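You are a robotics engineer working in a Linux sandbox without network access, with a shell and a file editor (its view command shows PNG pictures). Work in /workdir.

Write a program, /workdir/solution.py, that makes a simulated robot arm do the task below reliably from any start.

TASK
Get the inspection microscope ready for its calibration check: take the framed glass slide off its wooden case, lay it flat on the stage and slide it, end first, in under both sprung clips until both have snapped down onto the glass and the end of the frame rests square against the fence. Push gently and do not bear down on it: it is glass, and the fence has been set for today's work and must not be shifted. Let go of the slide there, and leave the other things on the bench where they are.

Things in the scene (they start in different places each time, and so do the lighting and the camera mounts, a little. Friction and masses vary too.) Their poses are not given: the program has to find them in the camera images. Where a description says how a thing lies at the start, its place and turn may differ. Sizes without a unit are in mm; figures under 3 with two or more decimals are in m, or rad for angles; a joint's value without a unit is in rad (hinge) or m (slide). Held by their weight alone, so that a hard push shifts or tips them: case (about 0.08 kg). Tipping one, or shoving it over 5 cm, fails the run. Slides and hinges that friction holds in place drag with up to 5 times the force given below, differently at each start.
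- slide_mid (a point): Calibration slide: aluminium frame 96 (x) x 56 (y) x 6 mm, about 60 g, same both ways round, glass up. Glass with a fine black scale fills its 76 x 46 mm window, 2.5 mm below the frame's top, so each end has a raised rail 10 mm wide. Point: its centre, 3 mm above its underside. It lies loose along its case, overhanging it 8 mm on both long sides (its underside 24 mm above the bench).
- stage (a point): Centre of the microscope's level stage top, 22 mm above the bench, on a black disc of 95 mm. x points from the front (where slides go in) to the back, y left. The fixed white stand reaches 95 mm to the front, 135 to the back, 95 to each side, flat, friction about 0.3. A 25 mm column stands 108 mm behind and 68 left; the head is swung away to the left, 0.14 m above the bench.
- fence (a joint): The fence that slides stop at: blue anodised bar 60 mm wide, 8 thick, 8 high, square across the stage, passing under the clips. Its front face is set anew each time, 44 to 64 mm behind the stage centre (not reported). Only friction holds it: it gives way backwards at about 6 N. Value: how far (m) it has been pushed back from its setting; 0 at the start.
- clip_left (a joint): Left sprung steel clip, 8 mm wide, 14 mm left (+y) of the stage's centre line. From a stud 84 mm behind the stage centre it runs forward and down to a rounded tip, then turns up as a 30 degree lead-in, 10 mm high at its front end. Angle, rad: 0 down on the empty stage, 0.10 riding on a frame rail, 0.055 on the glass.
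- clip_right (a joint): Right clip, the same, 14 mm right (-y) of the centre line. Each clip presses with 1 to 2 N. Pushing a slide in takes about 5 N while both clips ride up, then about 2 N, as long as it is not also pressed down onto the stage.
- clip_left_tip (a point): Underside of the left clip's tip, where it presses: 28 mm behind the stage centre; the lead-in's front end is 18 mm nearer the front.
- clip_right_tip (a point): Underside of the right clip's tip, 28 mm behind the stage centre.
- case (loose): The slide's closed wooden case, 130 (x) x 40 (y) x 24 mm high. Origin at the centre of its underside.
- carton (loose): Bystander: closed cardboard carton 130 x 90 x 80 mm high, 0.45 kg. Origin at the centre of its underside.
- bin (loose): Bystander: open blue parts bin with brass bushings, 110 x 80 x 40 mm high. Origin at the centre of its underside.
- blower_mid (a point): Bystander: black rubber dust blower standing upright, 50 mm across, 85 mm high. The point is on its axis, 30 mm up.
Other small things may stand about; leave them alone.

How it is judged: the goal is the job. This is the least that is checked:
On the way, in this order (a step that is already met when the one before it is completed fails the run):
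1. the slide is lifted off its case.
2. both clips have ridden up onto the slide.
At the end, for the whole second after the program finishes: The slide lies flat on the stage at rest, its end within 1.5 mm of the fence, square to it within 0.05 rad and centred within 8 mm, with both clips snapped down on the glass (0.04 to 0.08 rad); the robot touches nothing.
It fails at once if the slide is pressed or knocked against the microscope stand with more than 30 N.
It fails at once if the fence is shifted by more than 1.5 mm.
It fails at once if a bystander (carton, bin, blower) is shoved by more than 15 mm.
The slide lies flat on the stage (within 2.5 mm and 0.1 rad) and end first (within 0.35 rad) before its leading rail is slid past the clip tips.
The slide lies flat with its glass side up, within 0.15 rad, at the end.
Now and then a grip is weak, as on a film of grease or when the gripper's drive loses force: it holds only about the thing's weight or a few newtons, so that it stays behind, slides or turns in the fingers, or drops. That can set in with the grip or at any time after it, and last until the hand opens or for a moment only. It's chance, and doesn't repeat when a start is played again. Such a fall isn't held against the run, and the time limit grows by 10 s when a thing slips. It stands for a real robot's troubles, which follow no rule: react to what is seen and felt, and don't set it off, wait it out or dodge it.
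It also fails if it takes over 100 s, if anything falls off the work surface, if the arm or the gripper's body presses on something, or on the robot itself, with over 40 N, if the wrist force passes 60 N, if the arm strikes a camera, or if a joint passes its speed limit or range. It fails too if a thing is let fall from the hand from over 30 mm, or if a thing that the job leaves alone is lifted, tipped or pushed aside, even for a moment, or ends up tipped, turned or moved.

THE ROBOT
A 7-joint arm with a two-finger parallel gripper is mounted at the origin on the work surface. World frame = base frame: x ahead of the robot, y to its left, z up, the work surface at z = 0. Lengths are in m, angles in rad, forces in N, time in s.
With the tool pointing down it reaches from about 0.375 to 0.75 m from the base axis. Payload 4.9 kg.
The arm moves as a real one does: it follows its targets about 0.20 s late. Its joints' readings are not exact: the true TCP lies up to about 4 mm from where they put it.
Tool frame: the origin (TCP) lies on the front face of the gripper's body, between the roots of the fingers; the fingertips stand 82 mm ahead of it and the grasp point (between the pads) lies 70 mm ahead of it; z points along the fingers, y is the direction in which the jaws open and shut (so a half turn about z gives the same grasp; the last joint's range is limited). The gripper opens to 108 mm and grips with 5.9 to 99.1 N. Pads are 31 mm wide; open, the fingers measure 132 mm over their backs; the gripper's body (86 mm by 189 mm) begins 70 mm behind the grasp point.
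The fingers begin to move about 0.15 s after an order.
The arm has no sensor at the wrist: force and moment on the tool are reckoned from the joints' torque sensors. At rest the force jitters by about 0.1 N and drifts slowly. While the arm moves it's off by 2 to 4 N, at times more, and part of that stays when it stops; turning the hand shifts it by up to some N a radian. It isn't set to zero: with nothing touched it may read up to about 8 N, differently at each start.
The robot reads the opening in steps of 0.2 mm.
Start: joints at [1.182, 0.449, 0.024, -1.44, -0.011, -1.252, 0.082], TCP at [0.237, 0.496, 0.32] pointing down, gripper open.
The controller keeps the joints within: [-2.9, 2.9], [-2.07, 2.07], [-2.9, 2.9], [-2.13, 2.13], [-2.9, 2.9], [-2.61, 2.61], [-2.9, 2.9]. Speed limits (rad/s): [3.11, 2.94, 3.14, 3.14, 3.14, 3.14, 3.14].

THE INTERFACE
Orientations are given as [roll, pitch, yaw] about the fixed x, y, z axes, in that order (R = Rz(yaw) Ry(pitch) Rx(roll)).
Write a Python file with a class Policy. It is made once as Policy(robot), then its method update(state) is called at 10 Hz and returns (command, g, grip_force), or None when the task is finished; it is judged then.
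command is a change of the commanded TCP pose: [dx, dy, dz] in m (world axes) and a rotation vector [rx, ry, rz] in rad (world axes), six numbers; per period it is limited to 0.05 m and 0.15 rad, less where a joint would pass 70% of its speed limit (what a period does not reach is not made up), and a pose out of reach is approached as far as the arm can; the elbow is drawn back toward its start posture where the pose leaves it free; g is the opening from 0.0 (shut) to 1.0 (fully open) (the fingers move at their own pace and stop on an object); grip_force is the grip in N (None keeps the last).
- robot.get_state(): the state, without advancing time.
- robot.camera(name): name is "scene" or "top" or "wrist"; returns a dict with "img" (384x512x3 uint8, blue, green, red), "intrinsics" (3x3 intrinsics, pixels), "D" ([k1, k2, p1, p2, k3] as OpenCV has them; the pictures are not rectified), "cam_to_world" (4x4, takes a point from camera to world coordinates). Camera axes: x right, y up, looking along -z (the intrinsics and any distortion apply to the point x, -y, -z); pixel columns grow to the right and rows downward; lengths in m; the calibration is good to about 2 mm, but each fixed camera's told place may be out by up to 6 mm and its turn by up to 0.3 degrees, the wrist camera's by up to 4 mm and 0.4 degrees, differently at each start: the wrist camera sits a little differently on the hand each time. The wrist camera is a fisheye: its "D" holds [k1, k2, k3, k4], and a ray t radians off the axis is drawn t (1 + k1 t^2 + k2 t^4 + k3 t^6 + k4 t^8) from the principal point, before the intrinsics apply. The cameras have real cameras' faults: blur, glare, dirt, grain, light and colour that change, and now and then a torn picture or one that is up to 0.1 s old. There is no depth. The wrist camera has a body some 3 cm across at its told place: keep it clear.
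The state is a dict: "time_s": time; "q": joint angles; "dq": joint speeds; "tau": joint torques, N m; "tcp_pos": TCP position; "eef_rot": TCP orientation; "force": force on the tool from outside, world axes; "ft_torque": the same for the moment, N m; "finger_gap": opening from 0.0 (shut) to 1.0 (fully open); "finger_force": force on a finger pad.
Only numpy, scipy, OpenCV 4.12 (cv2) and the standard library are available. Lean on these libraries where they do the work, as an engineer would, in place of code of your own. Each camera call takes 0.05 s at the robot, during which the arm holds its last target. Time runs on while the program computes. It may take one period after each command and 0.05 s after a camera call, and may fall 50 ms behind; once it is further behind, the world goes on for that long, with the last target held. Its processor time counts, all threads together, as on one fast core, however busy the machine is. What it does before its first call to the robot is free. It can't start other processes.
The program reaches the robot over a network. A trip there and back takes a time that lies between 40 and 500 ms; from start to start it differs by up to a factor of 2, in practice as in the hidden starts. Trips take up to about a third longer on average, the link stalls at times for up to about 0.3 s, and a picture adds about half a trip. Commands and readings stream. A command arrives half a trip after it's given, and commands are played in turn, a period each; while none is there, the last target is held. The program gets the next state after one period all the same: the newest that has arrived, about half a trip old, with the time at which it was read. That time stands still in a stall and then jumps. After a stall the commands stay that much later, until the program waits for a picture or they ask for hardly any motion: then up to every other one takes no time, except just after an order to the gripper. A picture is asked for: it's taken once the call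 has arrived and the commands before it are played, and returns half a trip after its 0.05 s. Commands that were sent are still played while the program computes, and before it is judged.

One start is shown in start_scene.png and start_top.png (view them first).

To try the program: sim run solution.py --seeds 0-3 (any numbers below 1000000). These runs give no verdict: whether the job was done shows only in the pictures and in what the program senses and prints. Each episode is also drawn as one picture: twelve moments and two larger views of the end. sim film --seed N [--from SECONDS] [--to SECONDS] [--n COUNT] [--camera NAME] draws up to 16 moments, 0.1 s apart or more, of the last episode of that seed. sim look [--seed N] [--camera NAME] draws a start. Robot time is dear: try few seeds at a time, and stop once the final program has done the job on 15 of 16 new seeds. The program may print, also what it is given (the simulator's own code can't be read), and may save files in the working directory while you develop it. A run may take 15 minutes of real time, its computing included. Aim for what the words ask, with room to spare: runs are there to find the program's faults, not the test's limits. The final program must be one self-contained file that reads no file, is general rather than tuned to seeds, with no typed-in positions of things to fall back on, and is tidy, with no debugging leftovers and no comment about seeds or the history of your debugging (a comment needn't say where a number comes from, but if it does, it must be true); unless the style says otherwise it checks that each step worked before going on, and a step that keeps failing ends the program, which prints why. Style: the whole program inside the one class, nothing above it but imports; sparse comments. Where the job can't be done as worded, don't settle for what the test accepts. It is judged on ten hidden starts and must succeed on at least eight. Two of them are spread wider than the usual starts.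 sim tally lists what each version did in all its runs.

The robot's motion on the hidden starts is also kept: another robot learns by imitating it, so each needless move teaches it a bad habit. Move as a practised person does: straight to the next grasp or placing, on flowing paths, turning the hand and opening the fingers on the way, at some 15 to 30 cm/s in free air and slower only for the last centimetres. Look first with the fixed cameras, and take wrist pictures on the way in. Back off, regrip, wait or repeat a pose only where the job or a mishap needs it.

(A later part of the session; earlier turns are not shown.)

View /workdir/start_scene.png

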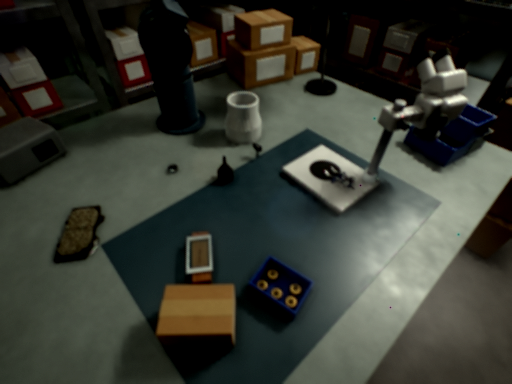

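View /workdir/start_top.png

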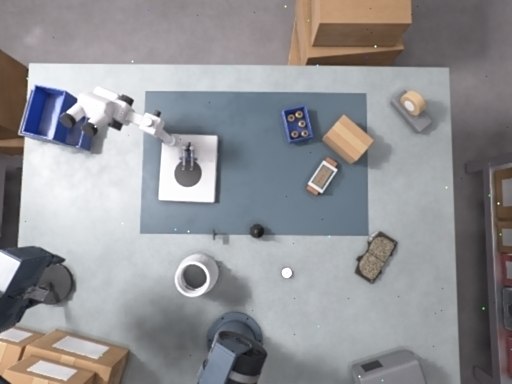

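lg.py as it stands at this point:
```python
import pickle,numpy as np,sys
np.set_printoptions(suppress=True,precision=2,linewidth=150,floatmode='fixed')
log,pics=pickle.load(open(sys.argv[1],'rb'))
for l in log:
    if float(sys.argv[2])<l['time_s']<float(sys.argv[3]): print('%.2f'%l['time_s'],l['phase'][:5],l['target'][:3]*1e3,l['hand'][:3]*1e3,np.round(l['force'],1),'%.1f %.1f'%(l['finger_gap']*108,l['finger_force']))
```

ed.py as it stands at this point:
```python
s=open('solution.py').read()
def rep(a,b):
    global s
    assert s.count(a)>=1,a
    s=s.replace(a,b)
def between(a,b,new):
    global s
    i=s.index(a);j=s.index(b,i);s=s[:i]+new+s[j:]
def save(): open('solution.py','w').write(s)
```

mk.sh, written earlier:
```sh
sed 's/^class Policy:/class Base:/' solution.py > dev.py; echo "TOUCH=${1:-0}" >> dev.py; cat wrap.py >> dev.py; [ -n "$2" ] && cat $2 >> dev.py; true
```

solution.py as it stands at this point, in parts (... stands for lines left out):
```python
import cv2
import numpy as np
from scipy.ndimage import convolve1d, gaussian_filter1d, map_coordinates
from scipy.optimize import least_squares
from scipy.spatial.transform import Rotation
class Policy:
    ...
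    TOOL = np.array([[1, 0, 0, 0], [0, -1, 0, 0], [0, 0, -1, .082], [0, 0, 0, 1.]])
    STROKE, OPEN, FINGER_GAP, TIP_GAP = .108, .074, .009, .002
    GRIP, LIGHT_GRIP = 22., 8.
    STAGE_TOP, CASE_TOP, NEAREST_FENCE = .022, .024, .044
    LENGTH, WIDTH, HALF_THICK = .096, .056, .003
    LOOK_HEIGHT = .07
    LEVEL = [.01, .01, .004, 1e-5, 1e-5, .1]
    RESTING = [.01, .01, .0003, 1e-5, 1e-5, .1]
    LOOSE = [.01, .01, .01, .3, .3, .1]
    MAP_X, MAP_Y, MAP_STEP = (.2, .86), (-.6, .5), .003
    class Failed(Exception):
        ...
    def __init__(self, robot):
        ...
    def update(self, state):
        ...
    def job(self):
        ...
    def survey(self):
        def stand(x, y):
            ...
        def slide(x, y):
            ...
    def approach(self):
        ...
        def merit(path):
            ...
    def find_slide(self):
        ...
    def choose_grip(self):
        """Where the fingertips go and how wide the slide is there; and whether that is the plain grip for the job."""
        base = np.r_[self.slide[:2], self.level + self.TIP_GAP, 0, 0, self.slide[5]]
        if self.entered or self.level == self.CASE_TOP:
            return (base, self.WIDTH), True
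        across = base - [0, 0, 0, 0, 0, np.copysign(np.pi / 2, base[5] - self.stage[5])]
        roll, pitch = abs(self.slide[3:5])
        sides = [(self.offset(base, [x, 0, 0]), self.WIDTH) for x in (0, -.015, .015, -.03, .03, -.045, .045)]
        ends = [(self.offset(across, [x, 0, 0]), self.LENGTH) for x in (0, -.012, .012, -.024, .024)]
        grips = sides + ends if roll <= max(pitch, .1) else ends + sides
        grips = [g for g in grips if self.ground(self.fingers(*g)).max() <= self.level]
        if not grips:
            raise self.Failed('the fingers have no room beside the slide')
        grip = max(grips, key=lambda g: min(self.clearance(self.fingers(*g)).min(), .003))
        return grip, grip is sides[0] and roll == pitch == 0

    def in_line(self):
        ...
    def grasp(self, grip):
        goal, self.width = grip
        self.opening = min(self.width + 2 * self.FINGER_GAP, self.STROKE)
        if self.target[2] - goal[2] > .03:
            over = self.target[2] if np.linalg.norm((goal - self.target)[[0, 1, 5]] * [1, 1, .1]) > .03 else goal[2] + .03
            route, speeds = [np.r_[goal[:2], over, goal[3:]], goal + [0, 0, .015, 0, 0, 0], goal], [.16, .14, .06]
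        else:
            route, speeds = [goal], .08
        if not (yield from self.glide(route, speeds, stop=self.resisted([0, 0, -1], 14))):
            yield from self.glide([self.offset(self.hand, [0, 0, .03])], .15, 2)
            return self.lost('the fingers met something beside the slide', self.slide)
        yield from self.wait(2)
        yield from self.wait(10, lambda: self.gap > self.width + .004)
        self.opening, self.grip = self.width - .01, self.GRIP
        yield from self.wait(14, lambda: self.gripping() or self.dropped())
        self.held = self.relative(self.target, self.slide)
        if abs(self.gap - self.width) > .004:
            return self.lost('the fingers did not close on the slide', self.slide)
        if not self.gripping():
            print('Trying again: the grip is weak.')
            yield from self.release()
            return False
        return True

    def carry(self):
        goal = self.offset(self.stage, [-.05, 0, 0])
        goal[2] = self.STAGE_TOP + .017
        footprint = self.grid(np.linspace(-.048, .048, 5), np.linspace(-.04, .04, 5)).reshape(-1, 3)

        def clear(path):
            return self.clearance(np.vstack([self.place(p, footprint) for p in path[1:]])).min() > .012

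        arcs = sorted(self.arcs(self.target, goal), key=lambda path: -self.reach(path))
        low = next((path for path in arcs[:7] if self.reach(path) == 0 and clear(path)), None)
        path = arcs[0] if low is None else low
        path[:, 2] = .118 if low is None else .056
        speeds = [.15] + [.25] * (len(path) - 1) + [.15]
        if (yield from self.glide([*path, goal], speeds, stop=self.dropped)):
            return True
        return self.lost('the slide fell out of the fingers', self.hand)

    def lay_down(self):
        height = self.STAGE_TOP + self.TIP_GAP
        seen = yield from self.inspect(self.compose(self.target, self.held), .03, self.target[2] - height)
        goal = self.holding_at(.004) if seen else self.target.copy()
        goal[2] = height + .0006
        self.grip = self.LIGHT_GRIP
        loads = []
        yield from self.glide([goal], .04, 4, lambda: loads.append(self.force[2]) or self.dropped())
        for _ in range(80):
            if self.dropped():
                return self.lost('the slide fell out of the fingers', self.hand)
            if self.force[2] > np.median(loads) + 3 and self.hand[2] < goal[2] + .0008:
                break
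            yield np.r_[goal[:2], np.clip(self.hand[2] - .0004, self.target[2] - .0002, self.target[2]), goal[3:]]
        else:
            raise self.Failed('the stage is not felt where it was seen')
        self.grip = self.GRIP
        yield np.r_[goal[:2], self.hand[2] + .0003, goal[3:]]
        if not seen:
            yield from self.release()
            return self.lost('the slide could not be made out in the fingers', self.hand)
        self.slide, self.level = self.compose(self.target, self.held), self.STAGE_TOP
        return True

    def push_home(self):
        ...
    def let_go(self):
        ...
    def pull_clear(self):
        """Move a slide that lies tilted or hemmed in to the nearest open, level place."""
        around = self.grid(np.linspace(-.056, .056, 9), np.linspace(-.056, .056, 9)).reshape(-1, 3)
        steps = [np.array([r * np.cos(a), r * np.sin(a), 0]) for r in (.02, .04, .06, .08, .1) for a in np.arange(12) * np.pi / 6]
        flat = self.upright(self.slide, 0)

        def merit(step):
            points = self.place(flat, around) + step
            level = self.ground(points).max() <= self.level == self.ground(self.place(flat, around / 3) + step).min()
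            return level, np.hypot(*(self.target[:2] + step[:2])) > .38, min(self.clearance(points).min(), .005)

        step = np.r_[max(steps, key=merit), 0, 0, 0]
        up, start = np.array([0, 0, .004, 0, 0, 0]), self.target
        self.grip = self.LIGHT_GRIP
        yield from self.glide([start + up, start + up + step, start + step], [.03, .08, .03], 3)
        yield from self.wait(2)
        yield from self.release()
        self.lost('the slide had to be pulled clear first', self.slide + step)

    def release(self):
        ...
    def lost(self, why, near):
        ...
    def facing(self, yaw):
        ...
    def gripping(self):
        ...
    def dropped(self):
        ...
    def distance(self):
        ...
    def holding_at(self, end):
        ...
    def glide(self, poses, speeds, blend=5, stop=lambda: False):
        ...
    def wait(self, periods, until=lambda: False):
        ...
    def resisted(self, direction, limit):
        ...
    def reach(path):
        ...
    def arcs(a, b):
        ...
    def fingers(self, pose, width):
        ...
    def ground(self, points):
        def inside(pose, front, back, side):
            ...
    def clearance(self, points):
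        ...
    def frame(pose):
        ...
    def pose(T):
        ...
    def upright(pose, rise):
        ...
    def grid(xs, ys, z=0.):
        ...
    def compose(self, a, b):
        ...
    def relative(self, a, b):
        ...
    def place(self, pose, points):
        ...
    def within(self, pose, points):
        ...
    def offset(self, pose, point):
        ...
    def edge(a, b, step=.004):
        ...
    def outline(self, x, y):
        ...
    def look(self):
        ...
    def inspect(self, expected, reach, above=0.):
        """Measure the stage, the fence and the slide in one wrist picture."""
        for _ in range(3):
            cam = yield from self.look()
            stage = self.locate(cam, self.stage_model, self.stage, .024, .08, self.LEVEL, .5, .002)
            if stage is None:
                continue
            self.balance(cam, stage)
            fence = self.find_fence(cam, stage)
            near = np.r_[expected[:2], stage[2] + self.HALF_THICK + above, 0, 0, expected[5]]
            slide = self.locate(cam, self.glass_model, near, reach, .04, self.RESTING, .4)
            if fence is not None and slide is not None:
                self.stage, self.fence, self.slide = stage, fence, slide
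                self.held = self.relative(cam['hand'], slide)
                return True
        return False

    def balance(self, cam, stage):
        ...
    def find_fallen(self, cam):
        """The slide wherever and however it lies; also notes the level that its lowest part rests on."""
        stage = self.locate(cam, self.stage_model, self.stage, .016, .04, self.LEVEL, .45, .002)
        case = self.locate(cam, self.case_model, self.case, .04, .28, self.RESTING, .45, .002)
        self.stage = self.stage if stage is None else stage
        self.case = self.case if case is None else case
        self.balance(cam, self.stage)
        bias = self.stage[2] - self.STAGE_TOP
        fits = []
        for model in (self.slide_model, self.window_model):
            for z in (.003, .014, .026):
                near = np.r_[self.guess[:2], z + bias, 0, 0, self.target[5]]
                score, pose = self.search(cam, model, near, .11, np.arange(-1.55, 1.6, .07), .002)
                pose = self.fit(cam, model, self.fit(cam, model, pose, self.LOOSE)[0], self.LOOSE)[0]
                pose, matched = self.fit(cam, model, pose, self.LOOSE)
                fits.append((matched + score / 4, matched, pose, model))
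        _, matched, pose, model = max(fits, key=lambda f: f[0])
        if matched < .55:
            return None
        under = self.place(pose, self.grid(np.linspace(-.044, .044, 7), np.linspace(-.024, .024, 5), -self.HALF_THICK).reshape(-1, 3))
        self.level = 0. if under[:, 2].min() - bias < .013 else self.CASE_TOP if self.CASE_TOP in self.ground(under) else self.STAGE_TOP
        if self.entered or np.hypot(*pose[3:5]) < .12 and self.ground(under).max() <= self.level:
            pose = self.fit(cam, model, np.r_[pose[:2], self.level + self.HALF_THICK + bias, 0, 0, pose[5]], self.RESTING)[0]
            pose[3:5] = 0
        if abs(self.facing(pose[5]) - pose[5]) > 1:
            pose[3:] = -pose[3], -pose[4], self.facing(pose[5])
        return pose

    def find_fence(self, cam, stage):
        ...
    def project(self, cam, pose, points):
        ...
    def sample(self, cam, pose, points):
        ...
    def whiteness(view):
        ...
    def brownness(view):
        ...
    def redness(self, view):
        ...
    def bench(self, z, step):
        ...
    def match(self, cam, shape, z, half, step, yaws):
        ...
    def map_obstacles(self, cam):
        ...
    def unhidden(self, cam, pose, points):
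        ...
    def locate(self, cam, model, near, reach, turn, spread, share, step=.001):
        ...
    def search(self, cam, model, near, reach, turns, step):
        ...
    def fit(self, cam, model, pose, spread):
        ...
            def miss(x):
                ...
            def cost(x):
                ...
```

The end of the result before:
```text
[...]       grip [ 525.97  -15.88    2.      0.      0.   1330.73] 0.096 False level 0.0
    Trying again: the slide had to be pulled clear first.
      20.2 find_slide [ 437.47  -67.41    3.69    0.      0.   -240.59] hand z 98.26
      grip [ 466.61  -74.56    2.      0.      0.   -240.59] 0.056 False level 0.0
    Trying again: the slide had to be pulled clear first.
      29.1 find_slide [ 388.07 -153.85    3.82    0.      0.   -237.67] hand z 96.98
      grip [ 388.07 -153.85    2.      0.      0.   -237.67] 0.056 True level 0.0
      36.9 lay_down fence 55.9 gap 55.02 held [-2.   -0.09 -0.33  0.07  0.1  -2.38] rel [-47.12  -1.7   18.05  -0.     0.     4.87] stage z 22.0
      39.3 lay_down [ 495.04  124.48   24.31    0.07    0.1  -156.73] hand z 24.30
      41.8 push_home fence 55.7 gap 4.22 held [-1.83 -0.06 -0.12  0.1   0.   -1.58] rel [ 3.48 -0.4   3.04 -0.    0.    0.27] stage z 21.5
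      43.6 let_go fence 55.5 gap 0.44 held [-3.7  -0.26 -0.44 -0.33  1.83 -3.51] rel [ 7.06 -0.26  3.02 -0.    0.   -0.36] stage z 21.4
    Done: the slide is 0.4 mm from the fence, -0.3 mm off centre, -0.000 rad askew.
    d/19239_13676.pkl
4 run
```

```bash
cd /workdir; cat > show2.py <<'E'
import pickle,cv2,numpy as np,sys
R=[]
for f in sys.argv[1:]:
    log,pics=pickle.load(open(f,'rb'))
    I=[c['img'][0:300,80:430] for c in pics if 't' in c][:5]
    I+=[I[0]*0]*(5-len(I));R.append(np.hstack(I))
cv2.imwrite('m.png',np.vstack(R))
E
python3 show2.py d/19227_13671.pkl d/19228_13674.pkl d/19224_13677.pkl d/19239_13676.pkl; python3 lg.py d/19228_13674.pkl 7 26 | awk 'NR%2==0'
```

View /workdir/m.png

```text
7.12 carry [496.51 -62.81  56.00] [ 529.93 -163.94   55.29] [-0.80 -3.30 -0.10] 55.8 22.0
7.32 carry [481.03 -15.27  56.00] [ 515.57 -118.14   56.75] [-0.80 -3.30 -0.20] 55.8 22.0
7.52 carry [467.27  26.97  53.01] [500.24 -70.67  56.92] [-0.00 -2.50  0.90] 55.8 22.0
7.72 carry [461.42  44.92  43.09] [484.81 -23.27  56.84] [-1.30 -4.80 -0.80] 56.0 10.7
7.92 carry [461.04  46.07  39.00] [471.17  19.05  54.24] [-1.20 -3.00  0.80] 61.6 0.0
8.12 lay_d [461.04  46.07  39.00] [463.74  41.53  46.92] [-1.70 -1.40 -0.80] 46.8 0.0
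8.62 lay_d [461.04  46.07  39.00] [461.13  45.85  39.12] [-2.90 -4.00  1.10] 46.0 0.0
9.13 lay_d [461.04  46.07  39.00] [460.97  46.02  38.79] [-2.80 -4.50  1.00] 46.0 0.0
9.65 find_ [461.04  46.07  46.50] [461.10  46.06  39.04] [-2.50 -4.00  0.70] 46.0 0.0
9.85 find_ [459.88  46.13  73.83] [461.28  46.02  39.31] [-1.80 -4.20  0.10] 46.6 0.0
10.05 find_ [448.06  46.69  94.17] [460.04  45.93  46.54] [-2.00 -3.30 -1.30] 68.9 0.0
10.25 find_ [436.98  47.22  97.00] [459.56  46.12  70.54] [-2.10 -3.50  1.40] 74.0 0.0
10.45 find_ [436.07  47.27  97.00] [450.67  47.02  91.25] [-0.40 -3.90  0.70] 74.0 0.0
10.65 grasp [436.87  46.21  97.00] [439.28  47.43  96.38] [-1.90 -3.40 -1.00] 74.0 0.0
13.83 grasp [446.56  33.47  97.00] [436.11  47.27  97.03] [-0.80 -2.40  0.10] 74.0 0.0
14.03 grasp [464.45   9.94  96.03] [437.15  45.68  97.15] [-1.40 -2.60 -1.40] 74.0 0.0
14.23 grasp [475.07  -4.02  83.38] [446.56  34.40  97.58] [-2.30 -0.50 -1.00] 74.0 0.0
14.43 grasp [476.41  -5.79  57.78] [462.48  13.18  95.70] [-1.70 -3.50  0.00] 74.0 0.0
14.63 grasp [476.41  -5.79  36.43] [473.12  -1.74  83.95] [ 0.40 -1.90  1.30] 74.0 0.0
14.83 grasp [476.41  -5.79  26.12] [476.27  -5.23  60.97] [-1.70 -5.60  0.10] 74.0 0.0
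15.03 grasp [476.41  -5.79  24.00] [476.15  -5.42  39.70] [-0.00 -3.90  0.10] 74.0 0.0
15.23 grasp [476.41  -5.79  24.00] [476.32  -5.65  28.32] [-1.60 -3.60  1.20] 74.0 0.0
15.43 grasp [476.41  -5.79  24.00] [476.55  -5.50  24.95] [-2.00 -3.30  1.00] 74.0 0.0
15.63 grasp [476.41  -5.79  24.00] [476.62  -5.62  24.40] [-2.70 -2.70  0.80] 73.8 0.0
15.83 carry [476.41  -5.79  25.25] [476.52  -5.70  24.13] [-2.80 -2.70  3.30] 55.6 22.0
16.03 carry [475.75  -4.10  39.17] [476.54  -5.70  24.03] [-5.00 -1.80 14.70] 55.6 22.0
16.23 carry [468.02  15.88  53.10] [476.11  -5.80  24.90] [-1.40 -3.40 -1.80] 55.6 22.0
16.43 carry [459.02  39.13  46.41] [474.80  -3.58  36.39] [-3.00 -4.00 -0.10] 55.6 22.0
16.63 carry [457.63  42.75  39.44] [470.75  12.79  50.58] [ 1.10 -6.00  0.30] 55.6 22.0
16.83 lay_d [457.63  42.75  39.00] [461.99  35.15  48.49] [-3.40 -2.90  0.50] 55.6 22.0
17.03 lay_d [457.83  42.88  38.51] [458.22  41.40  41.19] [-4.50 -3.10 -1.50] 55.6 22.0
17.54 find_ [457.83  42.88  46.01] [457.74  42.55  39.10] [-3.80 -4.20 -0.40] 46.2 0.0
17.74 find_ [456.71  42.88  73.38] [457.83  42.88  38.98] [-3.40 -4.20 -0.10] 46.6 0.0
17.94 find_ [444.98  42.93  94.00] [456.58  43.18  45.44] [-3.00 -4.50 -0.60] 68.9 0.0
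18.14 find_ [433.74  42.97  97.00] [456.33  43.10  69.99] [-0.00 -2.30  1.10] 74.0 0.0
18.34 find_ [432.78  42.98  97.00] [447.62  43.33  91.05] [-1.70 -3.90  0.40] 74.0 0.0
18.54 grasp [433.48  42.92  95.87] [436.17  43.22  96.35] [-2.20 -2.60  1.30] 74.0 0.0
21.58 grasp [441.85  42.20  82.25] [432.83  42.96  97.03] [-2.80 -3.60  1.80] 74.0 0.0
21.78 grasp [454.85  41.08  56.52] [433.74  43.27  96.01] [-3.40 -2.60  2.10] 74.0 0.0
21.98 grasp [459.10  40.72  35.78] [441.35  42.48  84.19] [-3.20 -2.90  1.70] 74.0 0.0
22.18 grasp [459.21  40.71  25.96] [452.24  41.16  60.32] [-0.80 -4.10  0.40] 74.0 0.0
22.38 grasp [459.21  40.71  24.00] [458.25  40.68  39.57] [-2.80 -3.90  1.00] 74.0 0.0
22.58 grasp [459.21  40.71  24.00] [459.18  40.76  28.51] [-1.80 -3.10 -1.10] 74.0 0.0
22.78 grasp [459.21  40.71  24.00] [459.46  40.82  25.09] [-0.40 -4.00 -0.10] 74.0 0.0
22.98 grasp [459.21  40.71  24.00] [459.44  40.88  24.44] [-1.40 -3.30  0.40] 73.8 0.0
23.18 push_ [459.56  40.72  24.00] [459.32  40.95  24.17] [-1.30 -3.00  2.20] 55.6 22.0
23.38 push_ [462.96  40.79  24.00] [459.37  40.88  24.14] [-1.00 -2.70  4.80] 55.6 22.0
23.58 push_ [467.96  40.90  24.00] [459.46  40.78  24.11] [-2.10 -3.00  8.80] 55.6 22.0
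23.78 push_ [472.96  41.01  24.00] [461.98  40.55  24.12] [-3.90 -3.00  8.50] 55.6 22.0
23.98 push_ [477.96  41.12  24.00] [466.60  40.61  24.11] [-3.40 -2.00  8.70] 55.6 22.0
24.18 push_ [482.96  41.23  24.00] [471.56  40.71  24.11] [-4.50 -2.40  9.60] 55.6 22.0
24.38 push_ [487.96  41.34  24.00] [476.56  40.82  24.11] [-2.80 -2.30  8.80] 55.6 22.0
24.58 push_ [492.96  41.45  24.00] [480.50  40.84  24.07] [-7.60 -3.50 13.30] 55.6 22.0
24.78 push_ [497.95  41.56  24.00] [485.04  40.86  24.06] [-9.00 -2.50 13.40] 55.6 22.0
24.98 push_ [502.95  41.67  24.00] [490.48  40.98  24.10] [-4.20 -3.80  8.00] 55.6 22.0
25.18 push_ [507.95  41.78  24.00] [495.97  41.18  24.09] [-4.10 -4.10 10.20] 55.6 22.0
25.38 push_ [512.50  41.88  24.00] [501.93  41.45  24.13] [-3.60 -5.40  5.40] 55.6 22.0
25.58 push_ [513.99  41.91  24.00] [506.05  41.43  24.09] [-5.70 -3.90  8.70] 55.6 22.0
25.78 push_ [513.99  41.91  24.00] [510.53  41.51  24.09] [-6.40 -2.70  9.50] 55.6 22.0
```

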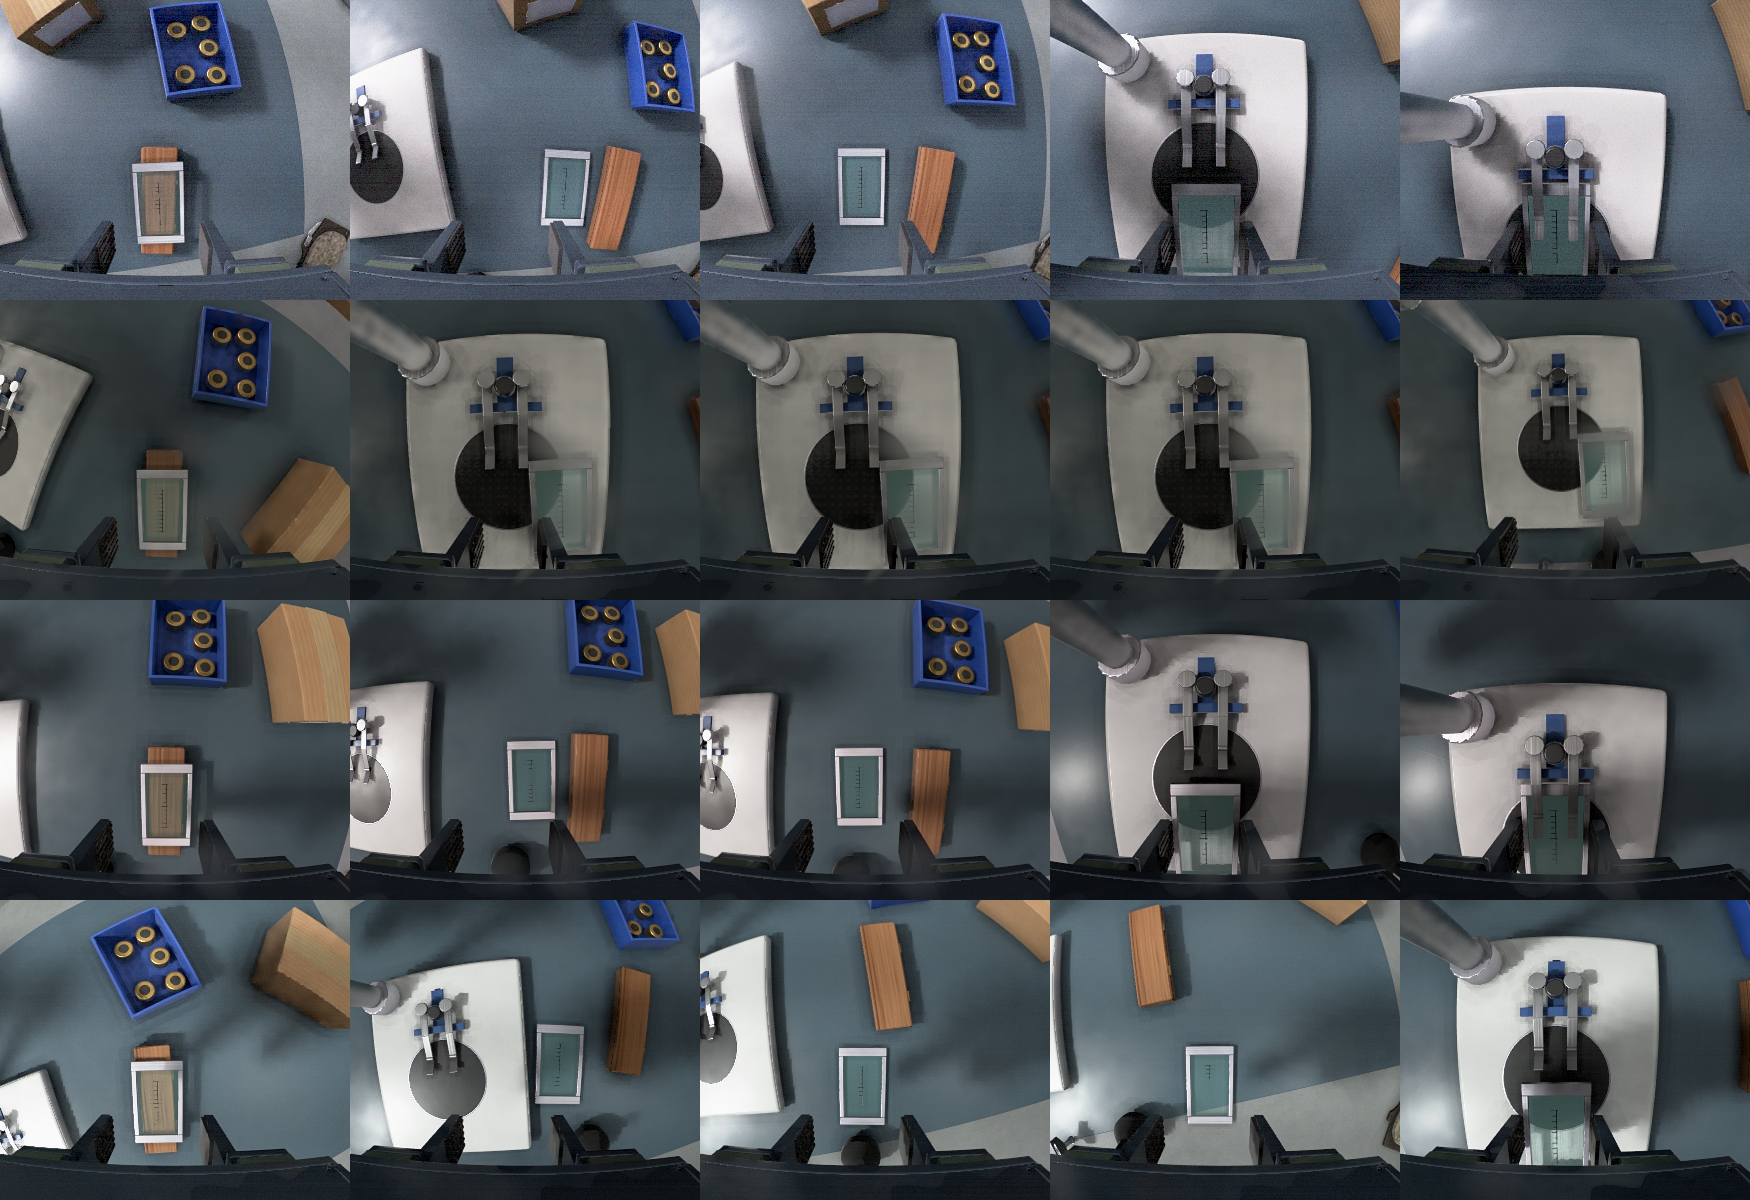

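```bash
cd /workdir; mv d/* old/; python3 - <<'E'
from ed import *
between("        around = self.grid(np.linspace(-.056","        up, start =",'''        flat = self.upright(self.slide, 0)
        body = self.place(flat, self.grid(np.linspace(-.05, .05, 11), np.linspace(-.03, .03, 7)).reshape(-1, 3))
        moving = np.vstack([body, self.fingers(self.target, self.width)])
        needed = np.vstack([flat[:3] + (body - flat[:3]) * 1.1, self.fingers(flat, self.WIDTH + .008)])
        steps = [np.array([r * np.cos(a), r * np.sin(a), 0]) for r in np.arange(.02, .11, .01) for a in np.arange(16) * np.pi / 8]

        def merit(step):
            way = [moving + step * s for s in np.linspace(0, 1, 7)]
            raised = [np.sum(self.ground(points) > self.level) for points in way]
            room = [self.clearance(points).min() for points in way]
            return (max(raised) == raised[0] and min(room) >= min(room[0], .008),
                    self.ground(needed + step).max() <= self.level == self.ground(flat[:3] + (body - flat[:3]) / 3 + step).min(),
                    np.hypot(*(self.target[:2] + step[:2])) > .38, min(self.clearance(needed + step).min(), .006))

        step = np.r_[max(steps, key=merit), 0, 0, 0]
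''')
rep("return grip, grip is sides[0] and roll == pitch == 0","return grip, roll == pitch == 0 and any(grip is g for g in sides[:2])")
rep("goal = self.offset(self.stage, [-.05, 0, 0])","goal = self.offset(self.stage, [-.05 - self.held[0], 0, 0])")
rep("footprint = self.grid(np.linspace(-.048, .048, 5),","footprint = self.grid(np.linspace(-.048, .048, 5) + self.held[0],")
rep('''            yield from self.release()
            return False
        return True

    def carry''','''            yield from self.release()
            return False
        yield np.r_[goal[:2], max(goal[2], self.hand[2]) + .0003, goal[3:]]
        return True

    def carry''')
rep('''        for _ in range(3):
            cam = yield from self.look()
''','''        for attempt in range(3):
            if attempt and self.dropped():
                break
            cam = yield from self.look()
''')
between("        fits = []\n","        if matched < .55",'''        fits = []
        for model, z in product((self.slide_model, self.window_model), (.003, .026, .014)):
            near = np.r_[self.guess[:2], z + bias, 0, 0, self.target[5]]
            score, pose = self.search(cam, model, near, .11, np.arange(-1.6, 1.61, .08), .002)
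            for _ in range(3):
                pose, matched = self.fit(cam, model, pose, self.LOOSE)
            fits.append((matched + score / 4, matched, pose, model))
            if matched > .88:
                break
        _, matched, pose, model = max(fits, key=lambda f: f[0])
''')
s="from itertools import product\n\n"+s
import ed; ed.s="from itertools import product\n\n"+ed.s
save()
E
cat > c.py <<'E'
import pickle,cv2,numpy as np,solution,glob
class Q(solution.Policy):
    def look(s):
        return s.c
        yield
for f in sorted(glob.glob('old/*')):
    log,pics=pickle.load(open(f,'rb'));P=Q(None)
    c=[c for c in pics if c['tag'] in('let_go','push_home')][-1]
    P.c=c;P.mount=c['mount'];P.stage=c['stage']
    try: next(P.inspect(c['hand'],.03))
    except StopIteration as e: pass
    xs=np.linspace(.013,.026,8)
    r=lambda y,z:np.median(P.redness(P.sample(c,P.stage,P.grid(xs,y+np.array([-.0015,0,.0015]),z))))
    print(f,c['tag'],'%.2f'%(P.distance()*1e3),[int(x) for x in (r(.014,.009),r(-.014,.009),r(.005,.0035),r(-.005,.0035))])
E
python3 c.py
cat > inj.py <<'E'

class Policy(Policy):
    done=False;n=0;p0=None
    def update(s,st):
        r=super().update(st)
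        if r is None: return r
        if s.phase=='carry' and s.p0 is None:
            s.p0=s.target.copy(); s.where=WHERE[int(abs(s.p0[0])*1e3)%len(WHERE)]
        if s.p0 is not None and not s.done:
            rel=s.within(s.stage,s.target[:3]); go=np.linalg.norm((s.target-s.p0)[:2])
            if s.n or {'lift':True,'case':go>.0005,'edge':rel[1]>-.112,'stand':rel[1]>-.06,'mid':go>.06,'push':s.phase=='push_home' and rel[0]>-.03}[s.where]:
                s.n+=1
                if s.n==1: print('  INJECT',s.where)
                if s.n>(9 if s.where=='push' else 3): s.done=True
                else: return r[0],.06/.108,r[2]
        return r
    def choose_grip(s):
        g=super().choose_grip();print('  grip',g[0][0]*1e3,g[0][1],g[1],'level',s.level);return g
E
sh mk.sh 0 inj.py; cp dev.py dev0.py;  echo "WHERE=['case','edge']" >> dev.py; sim run dev.py --seeds 34-37 | grep -v drawn; cp dev0.py dev.py; echo "WHERE=['push']" >> dev.py; sim run dev.py --seeds 38 | grep -v drawn
```

```text
old/18752_5252.pkl push_home 2.41 [-26, -6, -57, -43]
old/18752_5253.pkl push_home 5.50 [10, 11, -94, -94]
old/18753_5254.pkl let_go 0.42 [-26, -32, -45, -44]
old/18923_8240.pkl let_go 0.36 [9, 8, -102, -103]
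old/18924_8237.pkl let_go 0.09 [-22, -2, -54, -51]
old/18924_8238.pkl let_go 0.37 [10, 11, -95, -95]
old/18926_8242.pkl let_go 0.38 [11, 12, -77, -79]
old/18953_9450.pkl let_go -0.00 [1, 1, -53, -64]
old/18955_9453.pkl let_go 0.73 [-5, 1, -80, -76]
old/19224_13677.pkl let_go 0.27 [2, 2, -66, -67]
old/19227_13671.pkl let_go 0.38 [-2, -6, -70, -66]
old/19228_13674.pkl let_go 0.31 [7, 5, -94, -95]
old/19239_13676.pkl let_go 0.44 [-1, -2, -79, -79]
seed 34: ran (34.68 s, 2.61 s of it while the program computed)
  peaks (forces smoothed over 0.04 s; joint_speed as a share of its limit): {'wrist_N': 6.22, 'joint_speed': 0.26}
  printed:
      4.3 find_slide [ 559.58 -199.78   28.12    0.     -0.    121.08] hand z 98.30
      grip [ 559.58 -199.78   26.      0.      0.    121.08] 0.056 True level 0.024
      INJECT edge
    Trying again: the slide fell out of the fingers.
      9.7 find_slide [518.97 -38.28   3.31   0.     0.   117.11] hand z 96.54
      grip [  518.97   -38.28     2.       0.       0.   -1453.69] 0.096 False level 0.0
    Trying again: the slide had to be pulled clear first.
      20.0 find_slide [545.61 -65.99   2.73   0.     0.   121.68] hand z 98.05
      grip [545.61 -65.99   2.     0.     0.   121.68] 0.056 True level 0.0
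      24.8 lay_down fence 53.8 gap 54.90 held [-0.91  1.21  1.87  0.21 -0.24  1.67] rel [-49.1    1.16  18.03  -0.     0.     3.62] stage z 23.3
      27.5 lay_down [500.35  86.27  26.36   0.21  -0.24  87.13] hand z 24.17
      29.9 push_home fence 53.6 gap 4.47 held [-0.95  1.21  1.21  0.07 -0.    1.33] rel [ 1.13 -0.12  3.03 -0.    0.   -1.68] stage z 22.7
      31.8 let_go fence 53.5 gap 0.26 held [-2.67  1.27  0.58  0.14  2.18 -0.58] rel [ 5.24 -0.02  3.02 -0.    0.   -1.15] stage z 22.4
    Done: the slide is 0.3 mm from the fence, -0.0 mm off centre, -0.001 rad askew.
    d/19366_18535.pkl
seed 35: ran (23.63 s, 0.76 s of it while the program computed)
  peaks (forces smoothed over 0.04 s; joint_speed as a share of its limit): {'wrist_N': 8.03, 'joint_speed': 0.2}
  printed:
      4.5 find_slide [ 506.05 -296.35   25.05    0.     -0.    491.98] hand z 98.76
      grip [ 506.05 -296.35   26.      0.      0.    491.98] 0.056 True level 0.024
      INJECT case
    Trying again: the slide fell out of the fingers.
      9.1 find_slide [ 505.55 -295.48   25.1     0.      0.    493.67] hand z 97.57
      grip [ 505.55 -295.48   26.      0.      0.    493.67] 0.056 True level 0.024
      14.3 lay_down fence 45.7 gap 47.77 held [-0.61 -0.8  -1.11  0.28 -0.3   4.85] rel [-50.07  -2.56  18.03  -0.     0.     4.  ] stage z 20.6
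      16.7 lay_down [495.91  -8.55  23.34   0.28  -0.3  267.62] hand z 24.10
      18.8 push_home fence 45.6 gap 4.86 held [-0.8  -0.8  -1.51  0.01 -0.25  2.85] rel [-7.26 -0.3   3.04 -0.    0.   -1.86] stage z 19.9
      20.8 let_go fence 45.8 gap 0.44 held [-2.24 -0.76 -1.6   0.28  1.4   2.55] rel [-2.64 -0.07  3.04 -0.    0.   -1.04] stage z 19.9
    Done: the slide is 0.4 mm from the fence, -0.1 mm off centre, -0.001 rad askew.
    d/19351_18533.pkl
seed 36: ran (24.38 s, 0.73 s of it while the program computed)
  peaks (forces smoothed over 0.04 s; joint_speed as a share of its limit): {'wrist_N': 11.48, 'joint_speed': 0.21}
  printed:
      4.0 find_slide [ 484.24 -137.07   25.62    0.     -0.   -279.59] hand z 100.79
      grip [ 484.24 -137.07   26.      0.      0.   -279.59] 0.056 True level 0.024
      INJECT case
    Trying again: the slide fell out of the fingers.
      8.8 find_slide [ 482.45 -136.94   25.34    0.      0.   -271.89] hand z 96.80
      grip [ 482.45 -136.94   26.      0.      0.   -271.89] 0.056 True level 0.024
      13.8 lay_down fence 57.5 gap 58.32 held [-0.67 -1.64 -0.18  0.35 -0.4   6.12] rel [-48.82  -2.31  18.01  -0.     0.     7.33] stage z 21.3
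      16.9 lay_down [499.64  20.39  24.17   0.35  -0.4  -61.94] hand z 24.03
      19.4 push_home fence 57.3 gap 4.28 held [-0.6  -1.64 -0.77  0.07 -0.    3.85] rel [ 5.02 -0.22  3.03 -0.    0.   -4.35] stage z 20.5
      21.4 let_go fence 57.2 gap 0.31 held [-2.05 -1.77 -1.17 -0.04  1.37  4.08] rel [ 8.89 -0.24  3.02 -0.    0.    1.44] stage z 20.4
    Done: the slide is 0.3 mm from the fence, -0.2 mm off centre, 0.001 rad askew.
    d/19352_18540.pkl
seed 37: ran (32.44 s, 1.39 s of it while the program computed)
  peaks (forces smoothed over 0.04 s; joint_speed as a share of its limit): {'wrist_N': 5.78, 'joint_speed': 0.26}
  printed:
      3.9 find_slide [ 451.93  -95.68   24.73    0.     -0.   -330.23] hand z 99.12
      grip [ 451.93  -95.68   26.      0.      0.   -330.23] 0.056 True level 0.024
      INJECT edge
    Trying again: the slide fell out of the fingers.
      9.2 find_slide [476.04  69.03   2.48   0.     0.   172.69] hand z 95.84
      grip [  476.04    69.03     2.       0.       0.   -1398.11] 0.096 False level 0.0
    Trying again: the slide had to be pulled clear first.
      18.1 find_slide [476.34  48.41   0.96   0.     0.   173.55] hand z 97.99
      grip [476.34  48.41   2.     0.     0.   173.55] 0.056 True level 0.0
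      22.7 lay_down fence 50.1 gap 51.10 held [-1.38  0.75 -1.52  0.33 -0.35 -2.84] rel [-49.    -0.2   18.01   0.     0.     0.51] stage z 20.3
      25.3 lay_down [441.19 197.9   23.01   0.33  -0.35 115.22] hand z 24.21
      27.5 push_home fence 50.2 gap 4.61 held [-1.28  0.79 -1.87  0.09 -0.05 -4.58] rel [-2.41 -0.16  2.99  0.    0.   -3.3 ] stage z 19.6
      29.4 let_go fence 50.0 gap 0.32 held [-3.31  0.55 -2.46 -0.24  2.47  0.02] rel [ 1.68 -0.17  3.    0.    0.    5.16] stage z 19.4
    Done: the slide is 0.3 mm from the fence, -0.2 mm off centre, 0.005 rad askew.
    d/19361_18538.pkl
4 run
seed 38: ran (26.87 s, 0.23 s of it while the program computed)
  peaks (forces smoothed over 0.04 s; joint_speed as a share of its limit): {'wrist_N': 11.05, 'joint_speed': 0.21}
  printed:
      4.3 find_slide [ 400.63 -275.74   29.33   -0.     -0.   -405.87] hand z 98.92
      grip [ 400.63 -275.74   26.      0.      0.   -405.87] 0.056 True level 0.024
      9.2 lay_down fence 62.7 gap 59.40 held [-0.46 -0.93  2.6   0.33 -0.26 -3.43] rel [-44.7   -6.03  18.02  -0.    -0.    22.04] stage z 24.2
      11.9 lay_down [445.25  83.53  26.95   0.33  -0.26  73.46] hand z 24.01
      INJECT push
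      14.6 push_home fence 62.2 gap 28.15 held [-24.12  -0.83   1.91   0.07   0.08  -1.72] rel [-13.95  -0.53   3.05  -0.    -0.     0.97] stage z 23.2
    Trying again: the slide slipped in the fingers.
      grip [475.95  85.78  24.     0.     0.    75.14] 0.056 True level 0.022
      18.4 push_home fence 62.4 gap 27.91 held [-23.54  -0.85   1.91   0.21  -0.05  -1.11] rel [-13.51  -1.01   3.06  -0.     0.    -1.47] stage z 23.1
    Trying again: the slide slipped in the fingers.
      grip [476.33  85.35  24.     0.     0.    72.96] 0.056 True level 0.022
      22.0 push_home fence 62.3 gap 4.06 held [ 0.11 -0.87  1.95  0.06  0.03  1.55] rel [10.24 -0.9   3.05 -0.    0.    1.84] stage z 23.2
      23.9 let_go fence 62.0 gap -0.02 held [-1.77 -1.17  1.68 -0.18  2.77 -0.8 ] rel [14.02 -0.19  3.04 -0.    0.   -1.82] stage z 23.3
    Done: the slide is -0.0 mm from the fence, -0.2 mm off centre, -0.002 rad askew.
    d/19430_22693.pkl
1 run
```

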